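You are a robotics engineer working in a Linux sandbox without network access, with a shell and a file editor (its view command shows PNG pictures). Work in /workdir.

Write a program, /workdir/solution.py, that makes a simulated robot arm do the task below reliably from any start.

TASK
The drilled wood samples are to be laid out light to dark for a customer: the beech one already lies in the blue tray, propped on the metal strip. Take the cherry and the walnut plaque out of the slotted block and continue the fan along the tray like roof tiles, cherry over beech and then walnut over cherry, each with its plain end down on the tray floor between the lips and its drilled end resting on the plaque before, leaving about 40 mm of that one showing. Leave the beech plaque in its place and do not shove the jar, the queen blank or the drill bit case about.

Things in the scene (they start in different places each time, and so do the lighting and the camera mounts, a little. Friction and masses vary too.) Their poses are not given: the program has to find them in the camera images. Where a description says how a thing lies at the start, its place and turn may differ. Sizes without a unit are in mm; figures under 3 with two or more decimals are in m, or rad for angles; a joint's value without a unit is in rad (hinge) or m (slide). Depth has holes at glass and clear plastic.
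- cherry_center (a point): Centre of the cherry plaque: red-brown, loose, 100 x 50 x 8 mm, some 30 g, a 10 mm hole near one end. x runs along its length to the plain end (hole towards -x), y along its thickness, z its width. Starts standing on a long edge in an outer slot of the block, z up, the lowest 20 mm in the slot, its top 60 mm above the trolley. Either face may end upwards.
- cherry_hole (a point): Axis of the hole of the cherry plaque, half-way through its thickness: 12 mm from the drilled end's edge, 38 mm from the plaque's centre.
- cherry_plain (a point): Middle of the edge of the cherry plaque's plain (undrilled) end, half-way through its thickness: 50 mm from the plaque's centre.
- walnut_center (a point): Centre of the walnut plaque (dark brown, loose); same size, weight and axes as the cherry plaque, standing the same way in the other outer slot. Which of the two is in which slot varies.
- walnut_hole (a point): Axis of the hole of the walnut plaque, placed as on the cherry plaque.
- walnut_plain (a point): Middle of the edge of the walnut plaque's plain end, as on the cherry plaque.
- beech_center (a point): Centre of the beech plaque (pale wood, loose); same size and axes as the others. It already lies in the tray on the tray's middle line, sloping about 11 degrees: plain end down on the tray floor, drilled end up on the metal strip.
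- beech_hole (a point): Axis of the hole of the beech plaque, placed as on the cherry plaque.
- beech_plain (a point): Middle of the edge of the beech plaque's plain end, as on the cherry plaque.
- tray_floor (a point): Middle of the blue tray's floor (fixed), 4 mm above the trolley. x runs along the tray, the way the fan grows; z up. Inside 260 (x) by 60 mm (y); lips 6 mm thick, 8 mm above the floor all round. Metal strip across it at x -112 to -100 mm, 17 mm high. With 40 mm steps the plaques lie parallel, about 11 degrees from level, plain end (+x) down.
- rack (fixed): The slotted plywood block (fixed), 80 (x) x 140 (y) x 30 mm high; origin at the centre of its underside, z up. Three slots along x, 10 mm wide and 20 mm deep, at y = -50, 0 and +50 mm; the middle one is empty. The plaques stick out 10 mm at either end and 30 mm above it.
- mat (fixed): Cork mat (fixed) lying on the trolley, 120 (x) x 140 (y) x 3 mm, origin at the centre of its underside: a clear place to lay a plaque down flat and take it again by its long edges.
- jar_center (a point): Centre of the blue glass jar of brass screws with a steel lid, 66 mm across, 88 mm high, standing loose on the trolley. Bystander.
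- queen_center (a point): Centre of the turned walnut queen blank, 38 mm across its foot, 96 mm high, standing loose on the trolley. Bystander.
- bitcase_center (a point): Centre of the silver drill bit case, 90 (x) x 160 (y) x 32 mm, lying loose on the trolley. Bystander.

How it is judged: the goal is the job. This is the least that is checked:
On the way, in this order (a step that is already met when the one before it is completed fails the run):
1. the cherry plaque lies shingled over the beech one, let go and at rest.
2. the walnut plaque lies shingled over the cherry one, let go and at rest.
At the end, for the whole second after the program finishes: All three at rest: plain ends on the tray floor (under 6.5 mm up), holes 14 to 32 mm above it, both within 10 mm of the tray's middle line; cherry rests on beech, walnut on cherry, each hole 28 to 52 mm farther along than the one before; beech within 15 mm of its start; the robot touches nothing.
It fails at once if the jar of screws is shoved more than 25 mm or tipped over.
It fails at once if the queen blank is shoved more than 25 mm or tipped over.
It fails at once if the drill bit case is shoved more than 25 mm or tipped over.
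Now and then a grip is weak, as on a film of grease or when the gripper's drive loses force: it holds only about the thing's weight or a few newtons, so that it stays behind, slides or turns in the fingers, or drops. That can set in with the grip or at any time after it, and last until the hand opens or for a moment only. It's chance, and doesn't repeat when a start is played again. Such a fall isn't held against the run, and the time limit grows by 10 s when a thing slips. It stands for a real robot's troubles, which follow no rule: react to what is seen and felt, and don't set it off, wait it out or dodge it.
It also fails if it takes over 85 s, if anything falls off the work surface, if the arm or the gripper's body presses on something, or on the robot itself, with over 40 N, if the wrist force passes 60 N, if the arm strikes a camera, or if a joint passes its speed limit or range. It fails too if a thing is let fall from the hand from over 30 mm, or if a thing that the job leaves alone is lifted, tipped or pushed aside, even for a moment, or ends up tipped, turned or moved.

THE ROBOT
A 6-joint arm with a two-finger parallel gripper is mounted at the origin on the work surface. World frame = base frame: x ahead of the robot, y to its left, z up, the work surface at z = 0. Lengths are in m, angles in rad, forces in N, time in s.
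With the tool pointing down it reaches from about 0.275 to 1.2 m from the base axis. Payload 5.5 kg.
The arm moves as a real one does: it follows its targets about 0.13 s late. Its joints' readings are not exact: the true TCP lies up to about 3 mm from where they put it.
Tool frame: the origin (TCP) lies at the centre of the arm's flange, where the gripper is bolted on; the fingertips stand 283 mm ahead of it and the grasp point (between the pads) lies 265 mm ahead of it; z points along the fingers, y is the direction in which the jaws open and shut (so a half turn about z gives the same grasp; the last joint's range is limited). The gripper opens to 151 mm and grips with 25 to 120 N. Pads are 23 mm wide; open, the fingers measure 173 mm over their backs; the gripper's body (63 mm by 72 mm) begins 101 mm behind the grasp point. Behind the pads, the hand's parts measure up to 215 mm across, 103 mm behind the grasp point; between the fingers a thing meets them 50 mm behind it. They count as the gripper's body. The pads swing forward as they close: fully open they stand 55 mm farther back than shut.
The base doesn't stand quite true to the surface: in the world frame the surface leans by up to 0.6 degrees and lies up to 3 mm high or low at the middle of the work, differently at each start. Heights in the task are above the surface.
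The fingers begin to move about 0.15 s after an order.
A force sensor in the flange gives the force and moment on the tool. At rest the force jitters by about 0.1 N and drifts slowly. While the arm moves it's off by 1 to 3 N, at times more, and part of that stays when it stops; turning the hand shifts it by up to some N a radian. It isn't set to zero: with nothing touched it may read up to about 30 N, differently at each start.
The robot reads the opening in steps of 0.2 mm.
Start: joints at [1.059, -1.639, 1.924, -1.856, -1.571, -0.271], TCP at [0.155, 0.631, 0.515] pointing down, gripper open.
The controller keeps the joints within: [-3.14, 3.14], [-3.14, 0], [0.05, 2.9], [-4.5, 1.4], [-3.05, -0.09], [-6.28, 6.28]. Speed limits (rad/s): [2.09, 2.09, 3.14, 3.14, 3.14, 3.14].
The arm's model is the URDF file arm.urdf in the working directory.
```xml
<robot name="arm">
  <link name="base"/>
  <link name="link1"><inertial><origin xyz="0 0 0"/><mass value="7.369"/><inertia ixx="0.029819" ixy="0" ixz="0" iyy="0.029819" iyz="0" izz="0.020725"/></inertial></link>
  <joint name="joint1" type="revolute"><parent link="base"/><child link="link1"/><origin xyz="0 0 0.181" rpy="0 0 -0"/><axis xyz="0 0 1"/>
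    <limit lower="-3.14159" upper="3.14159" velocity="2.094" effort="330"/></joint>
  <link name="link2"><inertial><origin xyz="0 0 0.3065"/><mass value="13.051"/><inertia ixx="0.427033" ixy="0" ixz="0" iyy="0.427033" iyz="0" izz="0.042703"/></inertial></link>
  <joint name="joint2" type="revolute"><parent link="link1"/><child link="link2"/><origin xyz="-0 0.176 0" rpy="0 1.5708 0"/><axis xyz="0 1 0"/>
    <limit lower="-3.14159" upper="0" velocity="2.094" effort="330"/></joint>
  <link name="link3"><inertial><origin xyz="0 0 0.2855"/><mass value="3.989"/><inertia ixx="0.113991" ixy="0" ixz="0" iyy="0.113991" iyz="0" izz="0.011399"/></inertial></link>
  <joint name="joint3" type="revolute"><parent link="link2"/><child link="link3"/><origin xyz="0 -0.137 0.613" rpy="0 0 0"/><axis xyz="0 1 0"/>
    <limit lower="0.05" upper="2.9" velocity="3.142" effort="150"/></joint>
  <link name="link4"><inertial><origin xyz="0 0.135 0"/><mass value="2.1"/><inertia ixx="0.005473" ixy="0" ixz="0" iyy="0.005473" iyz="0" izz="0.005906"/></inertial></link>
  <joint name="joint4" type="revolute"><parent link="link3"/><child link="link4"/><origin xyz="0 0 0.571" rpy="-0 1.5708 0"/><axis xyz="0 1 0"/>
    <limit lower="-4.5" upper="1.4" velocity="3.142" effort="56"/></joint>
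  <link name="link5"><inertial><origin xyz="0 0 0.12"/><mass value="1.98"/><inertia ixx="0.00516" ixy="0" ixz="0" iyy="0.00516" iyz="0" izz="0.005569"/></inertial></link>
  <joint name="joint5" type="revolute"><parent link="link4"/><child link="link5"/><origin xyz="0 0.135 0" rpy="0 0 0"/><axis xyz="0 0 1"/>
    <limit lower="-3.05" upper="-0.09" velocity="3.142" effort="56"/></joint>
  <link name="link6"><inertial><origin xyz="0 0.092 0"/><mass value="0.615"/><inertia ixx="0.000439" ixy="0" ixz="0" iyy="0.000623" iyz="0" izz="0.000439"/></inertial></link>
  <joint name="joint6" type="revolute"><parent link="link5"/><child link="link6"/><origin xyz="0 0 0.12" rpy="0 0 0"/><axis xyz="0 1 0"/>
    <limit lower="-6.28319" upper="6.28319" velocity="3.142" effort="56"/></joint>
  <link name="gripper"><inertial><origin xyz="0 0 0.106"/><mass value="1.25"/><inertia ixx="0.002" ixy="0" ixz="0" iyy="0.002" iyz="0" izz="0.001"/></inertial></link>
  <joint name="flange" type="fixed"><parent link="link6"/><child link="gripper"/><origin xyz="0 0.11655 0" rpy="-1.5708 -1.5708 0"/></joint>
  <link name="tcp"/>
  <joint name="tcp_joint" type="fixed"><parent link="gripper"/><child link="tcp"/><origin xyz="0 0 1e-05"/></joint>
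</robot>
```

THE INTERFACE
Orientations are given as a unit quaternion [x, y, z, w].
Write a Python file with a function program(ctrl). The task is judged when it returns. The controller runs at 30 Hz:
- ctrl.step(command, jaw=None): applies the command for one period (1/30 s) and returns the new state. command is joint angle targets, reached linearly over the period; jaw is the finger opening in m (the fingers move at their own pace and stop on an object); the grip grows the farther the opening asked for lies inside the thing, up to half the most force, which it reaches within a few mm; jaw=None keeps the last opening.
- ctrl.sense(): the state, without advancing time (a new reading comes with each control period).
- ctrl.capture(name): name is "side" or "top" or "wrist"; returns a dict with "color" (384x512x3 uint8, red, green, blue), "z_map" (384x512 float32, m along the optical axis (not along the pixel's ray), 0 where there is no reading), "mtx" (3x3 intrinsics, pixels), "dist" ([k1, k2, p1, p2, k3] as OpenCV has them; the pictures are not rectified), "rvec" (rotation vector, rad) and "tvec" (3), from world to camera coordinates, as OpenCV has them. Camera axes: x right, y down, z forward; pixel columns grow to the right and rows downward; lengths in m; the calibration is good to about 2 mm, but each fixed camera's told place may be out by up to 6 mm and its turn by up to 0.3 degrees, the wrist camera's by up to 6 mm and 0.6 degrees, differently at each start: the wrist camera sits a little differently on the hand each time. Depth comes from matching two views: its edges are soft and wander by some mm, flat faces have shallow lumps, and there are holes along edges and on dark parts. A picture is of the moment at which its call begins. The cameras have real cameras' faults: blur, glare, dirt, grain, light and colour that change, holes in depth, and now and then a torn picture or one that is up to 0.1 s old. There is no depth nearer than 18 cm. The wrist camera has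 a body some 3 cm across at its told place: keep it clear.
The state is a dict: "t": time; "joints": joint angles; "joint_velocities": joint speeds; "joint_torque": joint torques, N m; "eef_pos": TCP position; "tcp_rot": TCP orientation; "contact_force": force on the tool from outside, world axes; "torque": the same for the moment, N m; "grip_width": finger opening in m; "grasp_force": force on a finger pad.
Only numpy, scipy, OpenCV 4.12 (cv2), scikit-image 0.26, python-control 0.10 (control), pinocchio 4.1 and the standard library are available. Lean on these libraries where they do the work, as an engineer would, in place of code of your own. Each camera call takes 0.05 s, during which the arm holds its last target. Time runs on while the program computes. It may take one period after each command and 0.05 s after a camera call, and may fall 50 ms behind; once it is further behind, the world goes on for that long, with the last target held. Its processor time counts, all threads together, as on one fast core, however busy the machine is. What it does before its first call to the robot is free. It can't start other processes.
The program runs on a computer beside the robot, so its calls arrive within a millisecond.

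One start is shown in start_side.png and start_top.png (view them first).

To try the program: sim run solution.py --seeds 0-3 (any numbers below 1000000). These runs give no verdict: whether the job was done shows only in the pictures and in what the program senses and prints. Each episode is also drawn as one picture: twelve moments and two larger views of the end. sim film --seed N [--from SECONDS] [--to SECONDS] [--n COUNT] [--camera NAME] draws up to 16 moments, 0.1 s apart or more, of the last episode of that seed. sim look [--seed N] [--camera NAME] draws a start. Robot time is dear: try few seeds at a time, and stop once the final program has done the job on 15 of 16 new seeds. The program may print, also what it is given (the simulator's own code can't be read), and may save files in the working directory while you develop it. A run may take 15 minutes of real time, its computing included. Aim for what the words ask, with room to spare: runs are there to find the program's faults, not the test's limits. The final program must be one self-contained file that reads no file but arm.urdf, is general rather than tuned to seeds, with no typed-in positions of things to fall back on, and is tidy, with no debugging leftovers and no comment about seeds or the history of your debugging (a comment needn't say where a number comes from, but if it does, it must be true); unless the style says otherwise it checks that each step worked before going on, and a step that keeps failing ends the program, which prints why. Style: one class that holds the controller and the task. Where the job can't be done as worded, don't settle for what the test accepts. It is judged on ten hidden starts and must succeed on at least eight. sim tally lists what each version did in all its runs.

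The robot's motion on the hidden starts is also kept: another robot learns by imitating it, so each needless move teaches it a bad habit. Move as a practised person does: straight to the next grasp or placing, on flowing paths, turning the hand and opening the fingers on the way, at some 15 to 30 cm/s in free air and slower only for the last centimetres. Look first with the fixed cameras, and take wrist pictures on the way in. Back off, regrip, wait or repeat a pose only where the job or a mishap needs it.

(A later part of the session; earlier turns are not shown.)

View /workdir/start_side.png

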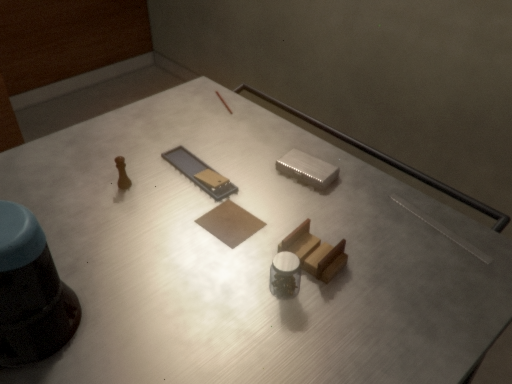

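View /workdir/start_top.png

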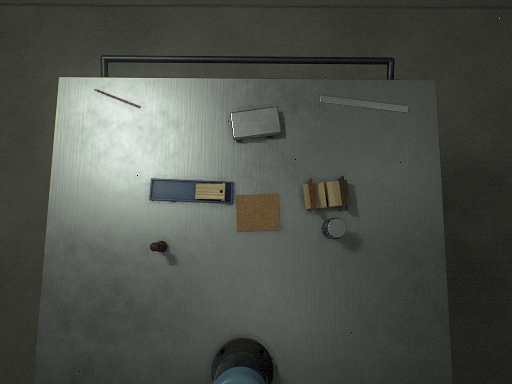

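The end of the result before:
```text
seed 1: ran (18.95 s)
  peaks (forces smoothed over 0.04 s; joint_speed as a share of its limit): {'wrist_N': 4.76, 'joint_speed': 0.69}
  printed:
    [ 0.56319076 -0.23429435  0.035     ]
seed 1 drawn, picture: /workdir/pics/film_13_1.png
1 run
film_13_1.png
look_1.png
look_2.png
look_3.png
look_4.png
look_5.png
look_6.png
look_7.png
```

```bash
cd /workdir; cat > dev/v3.py <<'E'
import pickle,numpy as np,cv2
log,tr=pickle.load(open('data/ex1.pkl','rb'))
print([(i,l[0],l[1],round(l[2]['grip_width'],4)) for i,l in enumerate(log)])
def zc(z,a,b):
    x=cv2.applyColorMap(np.clip((z-a)/(b-a)*255,0,255).astype(np.uint8),cv2.COLORMAP_TURBO);x[z==0]=0;return x
sel=[l for l in log if l[0] in('pre1','pre2') and l[1]=='wrist'][::2]
cv2.imwrite('m.png',np.vstack([cv2.resize(np.hstack([l[3]['color'][...,::-1],zc(l[3]['z_map'],.15,.45)]),None,fx=1.7,fy=1.7) for l in sel]))
sel=[l for l in log if l[0][:4] in('fron','edge') and l[1]=='side']
cv2.imwrite('m2.png',np.vstack([np.hstack([l[3]['color'][...,::-1] for l in sel[i:i+4]]) for i in (0,4)]))
E
python dev/v3.py
```

View /workdir/m.png

View /workdir/m2.png

View /workdir/pics/film_13_1.png

```text
[(0, 'start', 'top', 0.1508), (1, 'start', 'side', 0.1508), (2, 'start', 'wrist', 0.1508), (3, 'in', 'wrist', 0.1387), (4, 'in', 'wrist', 0.114), (5, 'in', 'wrist', 0.114), (6, 'in', 'wrist', 0.114), (7, 'in', 'wrist', 0.114), (8, 'in', 'wrist', 0.114), (9, 'in', 'wrist', 0.114), (10, 'in', 'wrist', 0.114), (11, 'in', 'wrist', 0.114), (12, 'in', 'wrist', 0.114), (13, 'in', 'wrist', 0.114), (14, 'in', 'wrist', 0.114), (15, 'pre1', 'wrist', 0.114), (16, 'pre1', 'wrist', 0.114), (17, 'pre1', 'side', 0.114), (18, 'pre1', 'top', 0.114), (19, 'in2', 'wrist', 0.114), (20, 'in2', 'wrist', 0.114), (21, 'in2', 'wrist', 0.114), (22, 'in2', 'wrist', 0.114), (23, 'in2', 'wrist', 0.114), (24, 'in2', 'wrist', 0.114), (25, 'pre2', 'wrist', 0.114), (26, 'pre2', 'wrist', 0.114), (27, 'pre2', 'side', 0.114), (28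, 'pre2', 'top', 0.114), (29, 'front151', 'side', 0.1508), (30, 'front151', 'wrist', 0.1508), (31, 'front125', 'side', 0.125), (32, 'front125', 'wrist', 0.125), (33, 'front112', 'side', 0.112), (34, 'front112', 'wrist', 0.112), (35, 'front100', 'side', 0.0999), (36, 'front100', 'wrist', 0.0999), (37, 'front65', 'side', 0.065), (38, 'front65', 'wrist', 0.065), (39, 'front50', 'side', 0.05), (40, 'front50', 'wrist', 0.05), (41, 'front0', 'side', -0.0), (42, 'front0', 'wrist', -0.0), (43, 'edge', 'side', 0.112), (44, 'edge', 'wrist', 0.112)]
```

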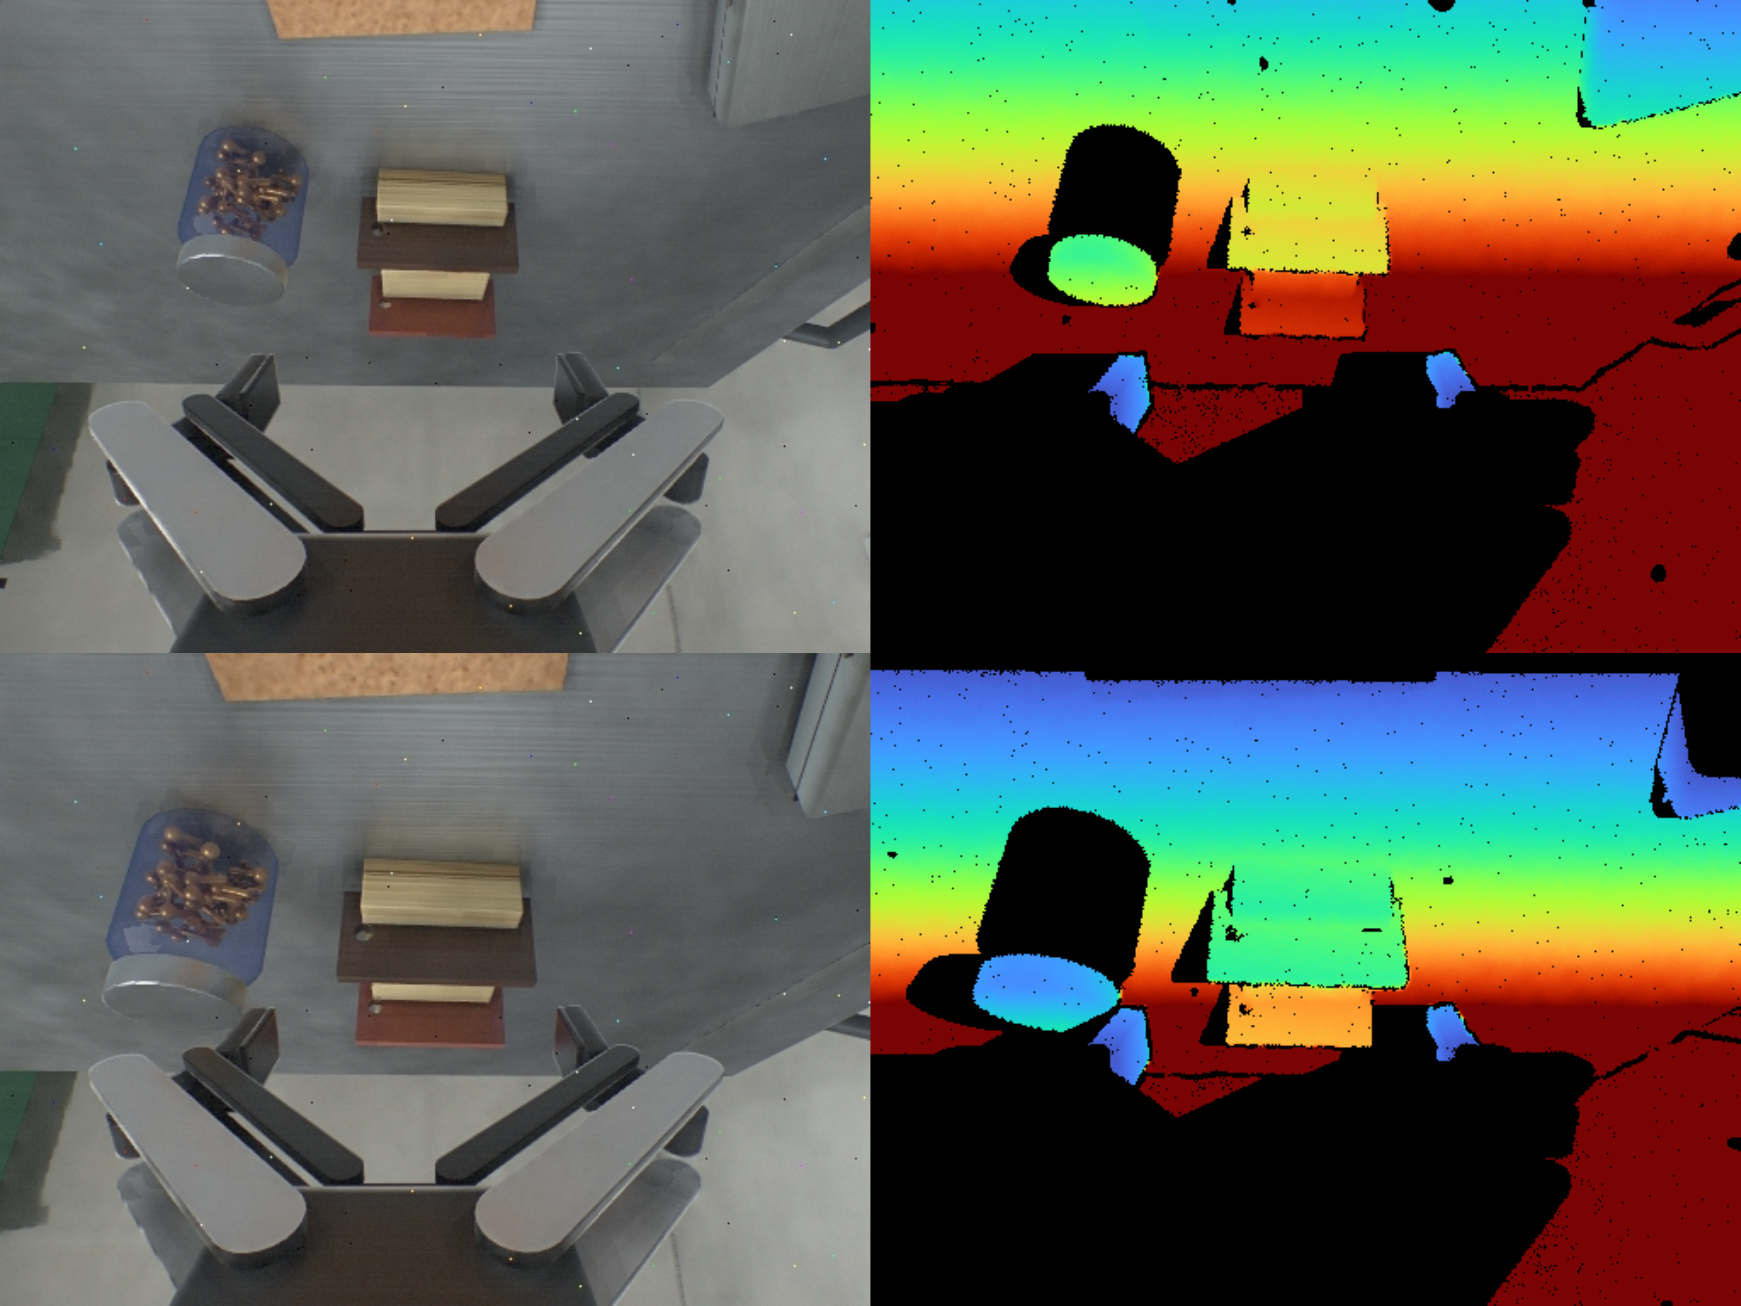

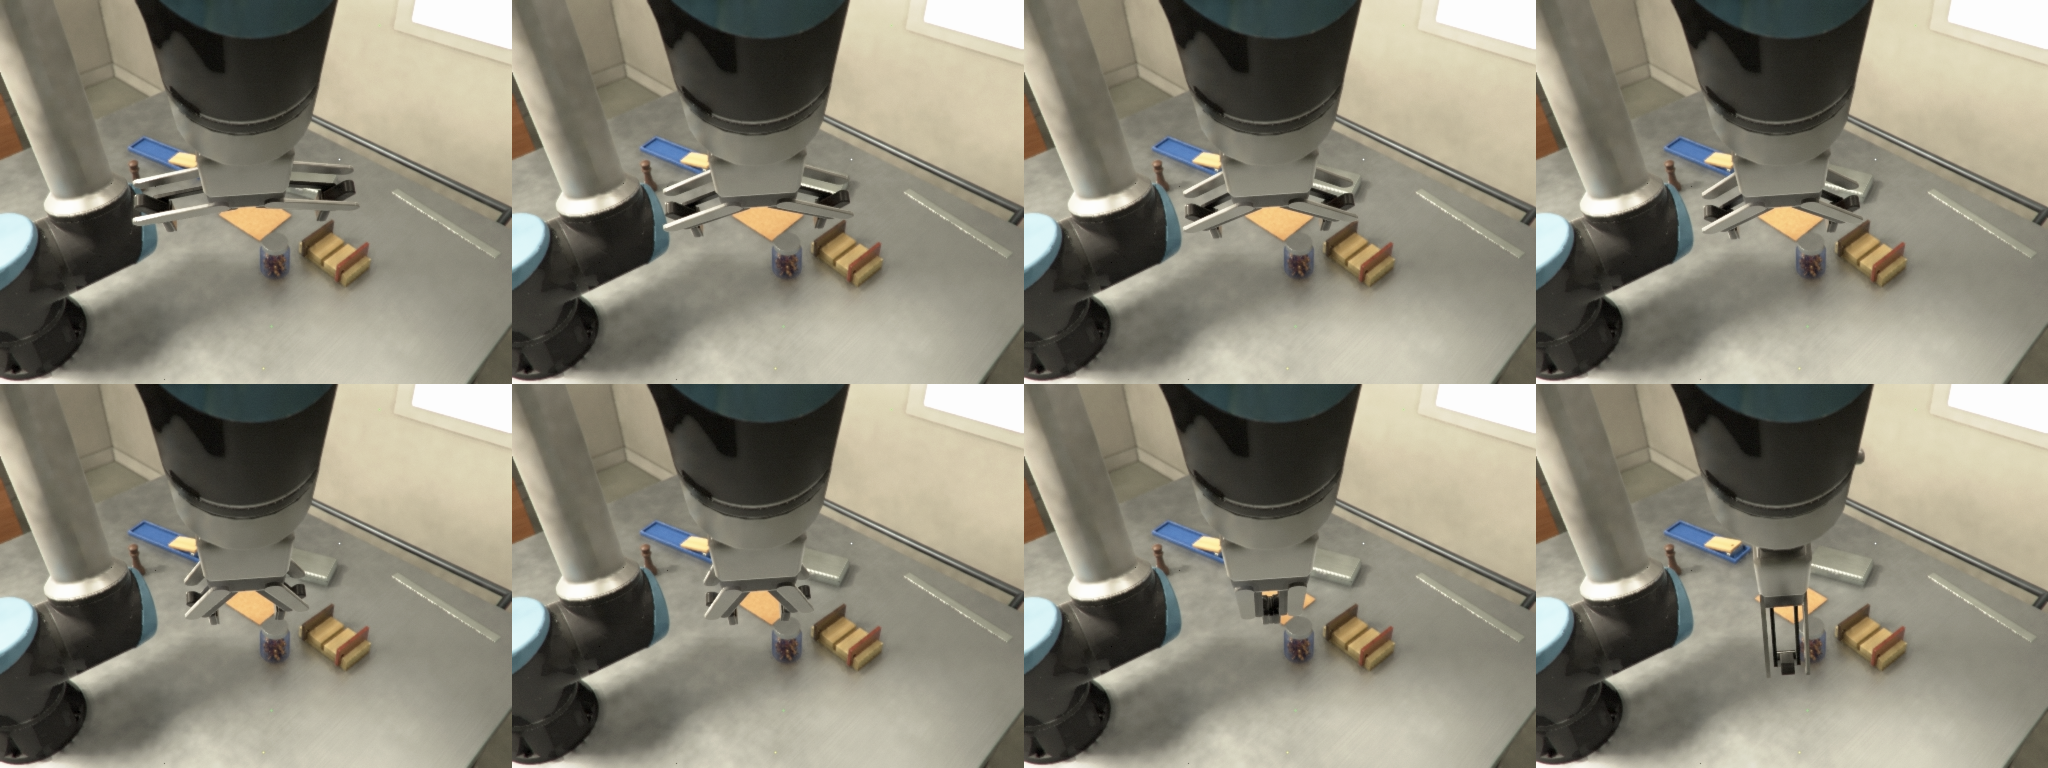

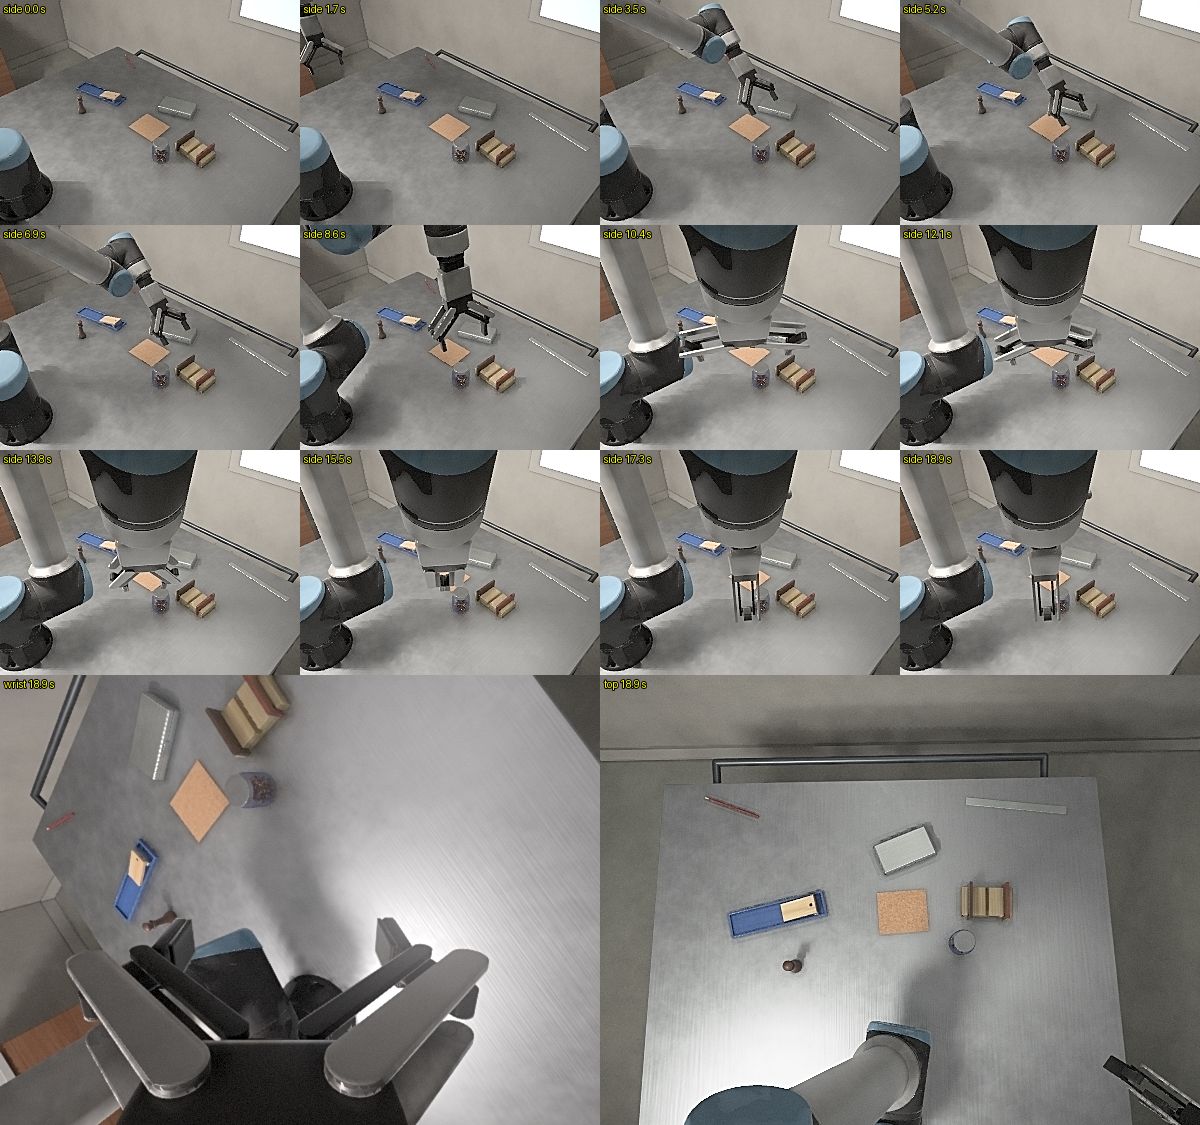

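```bash
cd /workdir; python -c "import matplotlib; print(matplotlib.__version__)"; cat > dev/v4.py <<'E'
import pickle,numpy as np,cv2
from v1 import cloud,Rot
log,tr=pickle.load(open('data/ex1.pkl','rb'))
def tool(l):
    s=l[2];R=Rot.from_quat(s['tcp_rot']).as_matrix();P=(cloud(l[3])-s['eef_pos'])@R
    return P[l[3]['z_map']>0]*1000
def plot(sets,ax,rng,sc,g=10):
    (a0,a1),(b0,b1)=rng
    im=np.full((int((b1-b0)*sc),int((a1-a0)*sc),3),255,np.uint8)
    for a in range(a0,a1,g):
        cv2.line(im,(int((a-a0)*sc),0),(int((a-a0)*sc),9999),(220,220,220));
        if a%(2*g)==0:cv2.putText(im,str(a),(int((a-a0)*sc),10),0,.35,(0,0,0))
    for b in range(b0,b1,g):
        cv2.line(im,(0,int((b-b0)*sc)),(9999,int((b-b0)*sc)),(220,220,220));cv2.putText(im,str(b),(0,int((b-b0)*sc)),0,.35,(0,0,0))
    for P,c in sets:
        u=((P[:,ax[0]]-a0)*sc).astype(int);v=((P[:,ax[1]]-b0)*sc).astype(int);m=(u>=0)&(v>=0)&(u<im.shape[1])&(v<im.shape[0]);im[v[m],u[m]]=c
    return im
if __name__=='__main__':
  cols=[(255,0,0),(0,150,0),(0,0,255),(0,0,0),(200,0,200),(0,150,150),(150,150,0)]
  W=[]
  for l,c in zip([l for l in log if l[0][:4]=='fron' and l[1]=='wrist'],cols):
    P=tool(l);P=P[(P[:,2]<300)&(abs(P[:,0])<40)&(abs(P[:,1])<120)];W.append((P,c))
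    for sg in(-1,1):
        Q=P[P[:,1]*sg>0]
        if len(Q):
            t=Q[Q[:,2]>np.percentile(Q[:,2],99)-8]
            print(l[0],sg,len(Q),'tip',np.percentile(Q[:,2],99).round(1),'x',np.percentile(t[:,0],[2,98]).round(1),'y',np.percentile(t[:,1],[2,50,98]).round(1))
  a=np.hstack([plot(W,(1,2),((-110,110),(190,300)),6),plot(W[2:3],(0,2),((-30,30),(190,300)),6)])
  S=[]
  for l,c in zip([l for l in log if l[0][:4] in('fron','edge','pre1','pre2') and l[1]in('side','top')],[0]*20):
    P=tool(l);P=P[(P[:,2]<300)&(abs(P[:,0])<140)&(abs(P[:,1])<120)&(P[:,2]>-40)]
    if l[0] in('front112','edge','pre1','pre2'):S.append((P,cols[len(S)]))
  b=np.hstack([plot(S,(1,2),((-120,120),(-40,300)),3),plot(S,(0,2),((-120,200),(-40,300)),3)])
  cv2.imwrite('m.png',np.vstack([a,b]))
  sel=[l for l in log if l[0] in('front151','front112','front100','front50') and l[1]=='wrist']
  cv2.imwrite('m2.png',np.vstack([cv2.resize(l[3]['color'][180:290,60:450,::-1],None,fx=4,fy=4,interpolation=cv2.INTER_CUBIC) for l in sel]))
E
python dev/v4.py
```

View /workdir/m.png

View /workdir/m2.png

```text
3.11.2
front151 -1 280 tip 247.4 x [-37.1 -13.9] y [-108.3  -94.7  -87.3]
front151 1 217 tip 244.1 x [-8.3  1.4] y [81.2 84.3 93.4]
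front125 -1 833 tip 275.2 x [-38.4  -4.3] y [-81.3 -76.  -73.7]
front125 1 606 tip 267.0 x [-15.5   3. ] y [66.7 73.8 86.4]
front112 -1 907 tip 278.2 x [-36.4  -2.2] y [-79.5 -72.2 -67.9]
front112 1 535 tip 271.6 x [-7.6  3.6] y [55.6 64.9 71.6]
front100 -1 984 tip 280.4 x [-34.    0.3] y [-70.9 -60.7 -56.5]
front100 1 509 tip 274.5 x [-6.1  2.7] y [49.9 56.5 64.4]
front65 -1 1018 tip 276.8 x [-26.4   6.8] y [-46.5 -37.6 -36.3]
front65 1 536 tip 277.5 x [-15.7   7. ] y [30.3 36.  49.2]
front50 -1 987 tip 278.0 x [-25.3   7. ] y [-38.3 -31.7 -28.2]
front50 1 553 tip 282.1 x [-9.8  6.8] y [23.1 30.  41.7]
front0 -1 1007 tip 283.4 x [2.2 7.2] y [-14.2  -6.8  -1.4]
front0 1 343 tip 281.1 x [-7.8  7.5] y [0.1 3.8 7.3]
```

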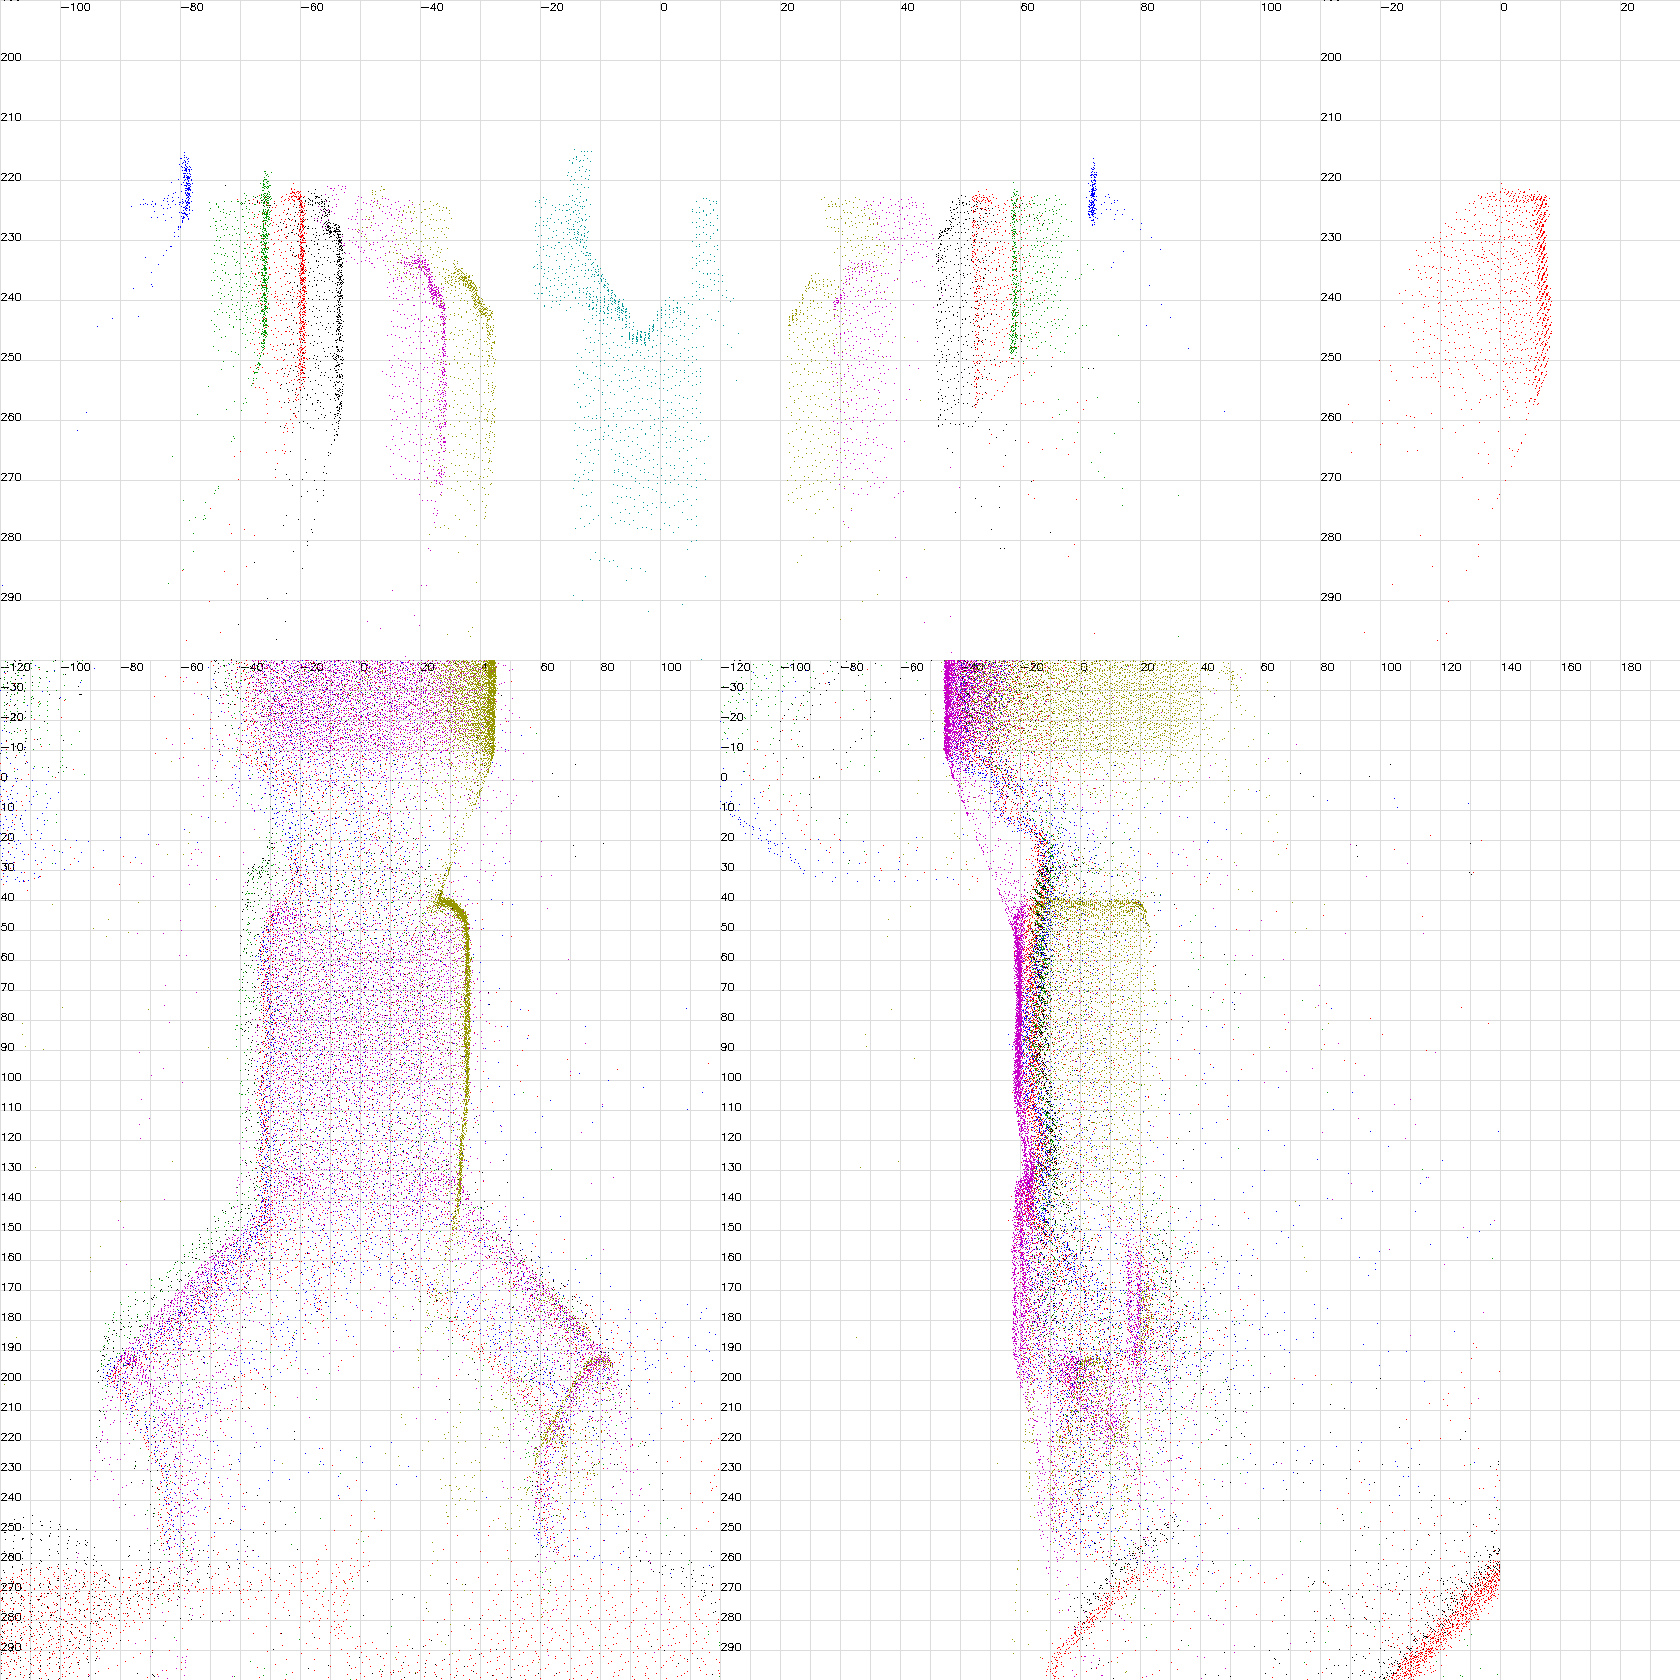

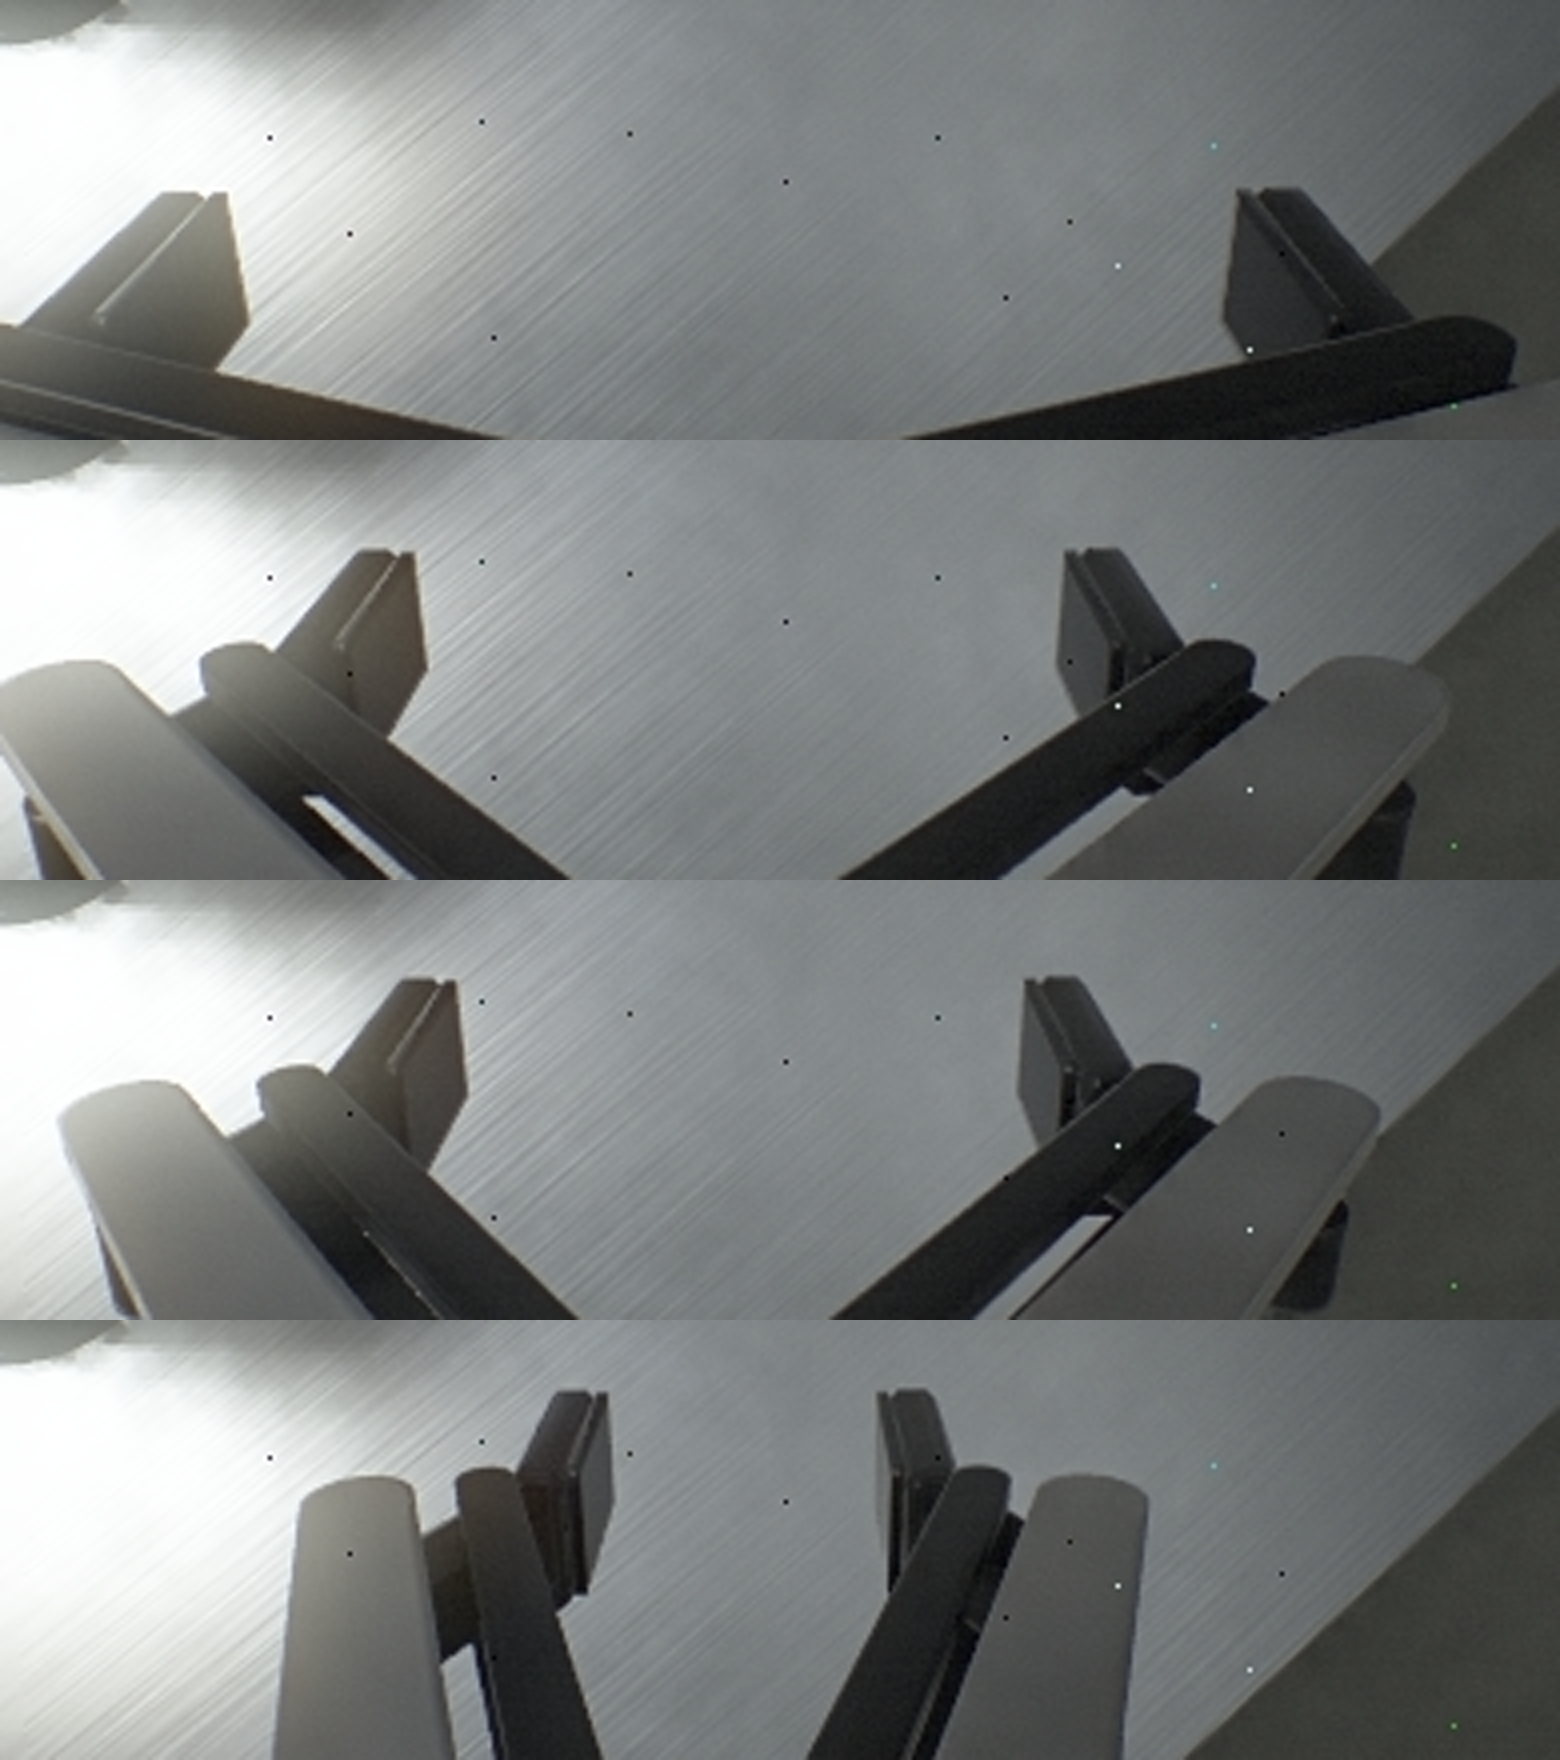

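```bash
cd /workdir; cat > dev/v5.py <<'E'
import pickle,numpy as np,cv2,matplotlib;matplotlib.use('Agg');import matplotlib.pyplot as plt
from v1 import cloud,Rot
log,tr=pickle.load(open('data/ex1.pkl','rb'))
t=np.array([x[2]['t'] for x in tr]);q=np.array([x[0] for x in tr]);m=np.array([x[2]['joints'] for x in tr])
f,a=plt.subplots(4,1,figsize=(16,14))
a[0].plot(t,q[:,0],'.-',t,m[:,0],'.-');a[0].set_xlim(0,4)
a[1].plot(t,[x[2]['joint_velocities'][0] for x in tr],'.-');a[1].plot(t[1:],np.diff(q[:,0])*30);a[1].set_xlim(0,4)
a[2].plot(t,[x[2]['contact_force'] for x in tr]);a[3].plot(t,[x[2]['grip_width'] for x in tr],'.-')
plt.savefig('m.png')
for l in log:
    if l[1]=='wrist' and l[0][:2] in('in','pr','st'):
        s,c=l[2],l[3];Rt=Rot.from_quat(s['tcp_rot']).as_matrix();R=cv2.Rodrigues(c['rvec'])[0]
        P=cloud(c);k=(c['z_map']>0)&(abs(P[...,2])<.015)&(c['z_map']<.6);Q=P[k][::7]
        for it in range(5):
            A=np.c_[Q[:,:2]-[.55,-.15],np.ones(len(Q))];co=np.linalg.lstsq(A,Q[:,2],rcond=None)[0];r=A@co-Q[:,2];Q=Q[abs(r)<2.5*r.std()]
        print(l[0],round(s['t'],2),(Rt.T@(-R.T@c['tvec']-s['eef_pos'])*1000).round(1),(co*1000).round(1),(r.std()*1000).round(2))
E
python dev/v5.py
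```

View /workdir/m.png

```text
start 0.1 [89.7  5.9 60.6] [-10.9   2.2  -2. ] 0.91
in 0.42 [89.7  5.9 60.6] [-10.8   2.2  -1.9] 0.92
in 0.73 [89.6  5.9 60.6] [-10.7   2.   -1.6] 0.91
in 1.05 [89.7  5.9 60.6] [-10.    1.6  -0.9] 0.9
in 1.37 [89.7  5.9 60.6] [-8.5  1.1  0.3] 0.9
in 1.68 [89.7  5.9 60.6] [-6.6  0.6  1.5] 0.88
in 2.0 [89.7  5.9 60.6] [-4.2  0.2  2.6] 0.85
in 2.32 [89.7  5.9 60.6] [-2.  -1.2  3.7] 0.82
in 2.63 [89.7  5.9 60.6] [-0.  -1.7  4.1] 0.84
in 2.95 [89.7  5.9 60.6] [2.6 0.8 4.7] 1.15
in 3.27 [89.7  5.9 60.6] [ 2.6 -1.7  4.4] 0.93
in 3.58 [89.7  5.9 60.6] [ 2.9 -3.3  4.1] 0.74
in 3.9 [89.7  6.  60.6] [ 3.2 -3.6  4.2] 0.74
pre1 4.22 [89.7  5.9 60.6] [ 3.2 -3.2  4.2] 0.74
pre1 4.27 [89.7  5.9 60.6] [ 3.3 -3.4  4.2] 0.74
in2 4.58 [89.7  5.9 60.6] [ 3.3 -3.5  4.2] 0.73
in2 4.8 [89.7  5.9 60.6] [ 3.2 -3.3  4.1] 0.73
in2 5.02 [89.7  5.9 60.6] [ 3.  -3.1  4. ] 0.7
in2 5.23 [89.7  5.9 60.6] [ 3.1 -3.5  4. ] 0.66
in2 5.45 [89.7  5.9 60.6] [ 3.3 -3.7  4.1] 0.63
in2 5.67 [89.7  5.9 60.6] [ 3.2 -4.   4.1] 0.6
pre2 5.98 [89.7  5.9 60.6] [ 3.2 -3.9  4.1] 0.59
pre2 6.03 [89.7  5.9 60.6] [ 3.  -4.   4.1] 0.6
```

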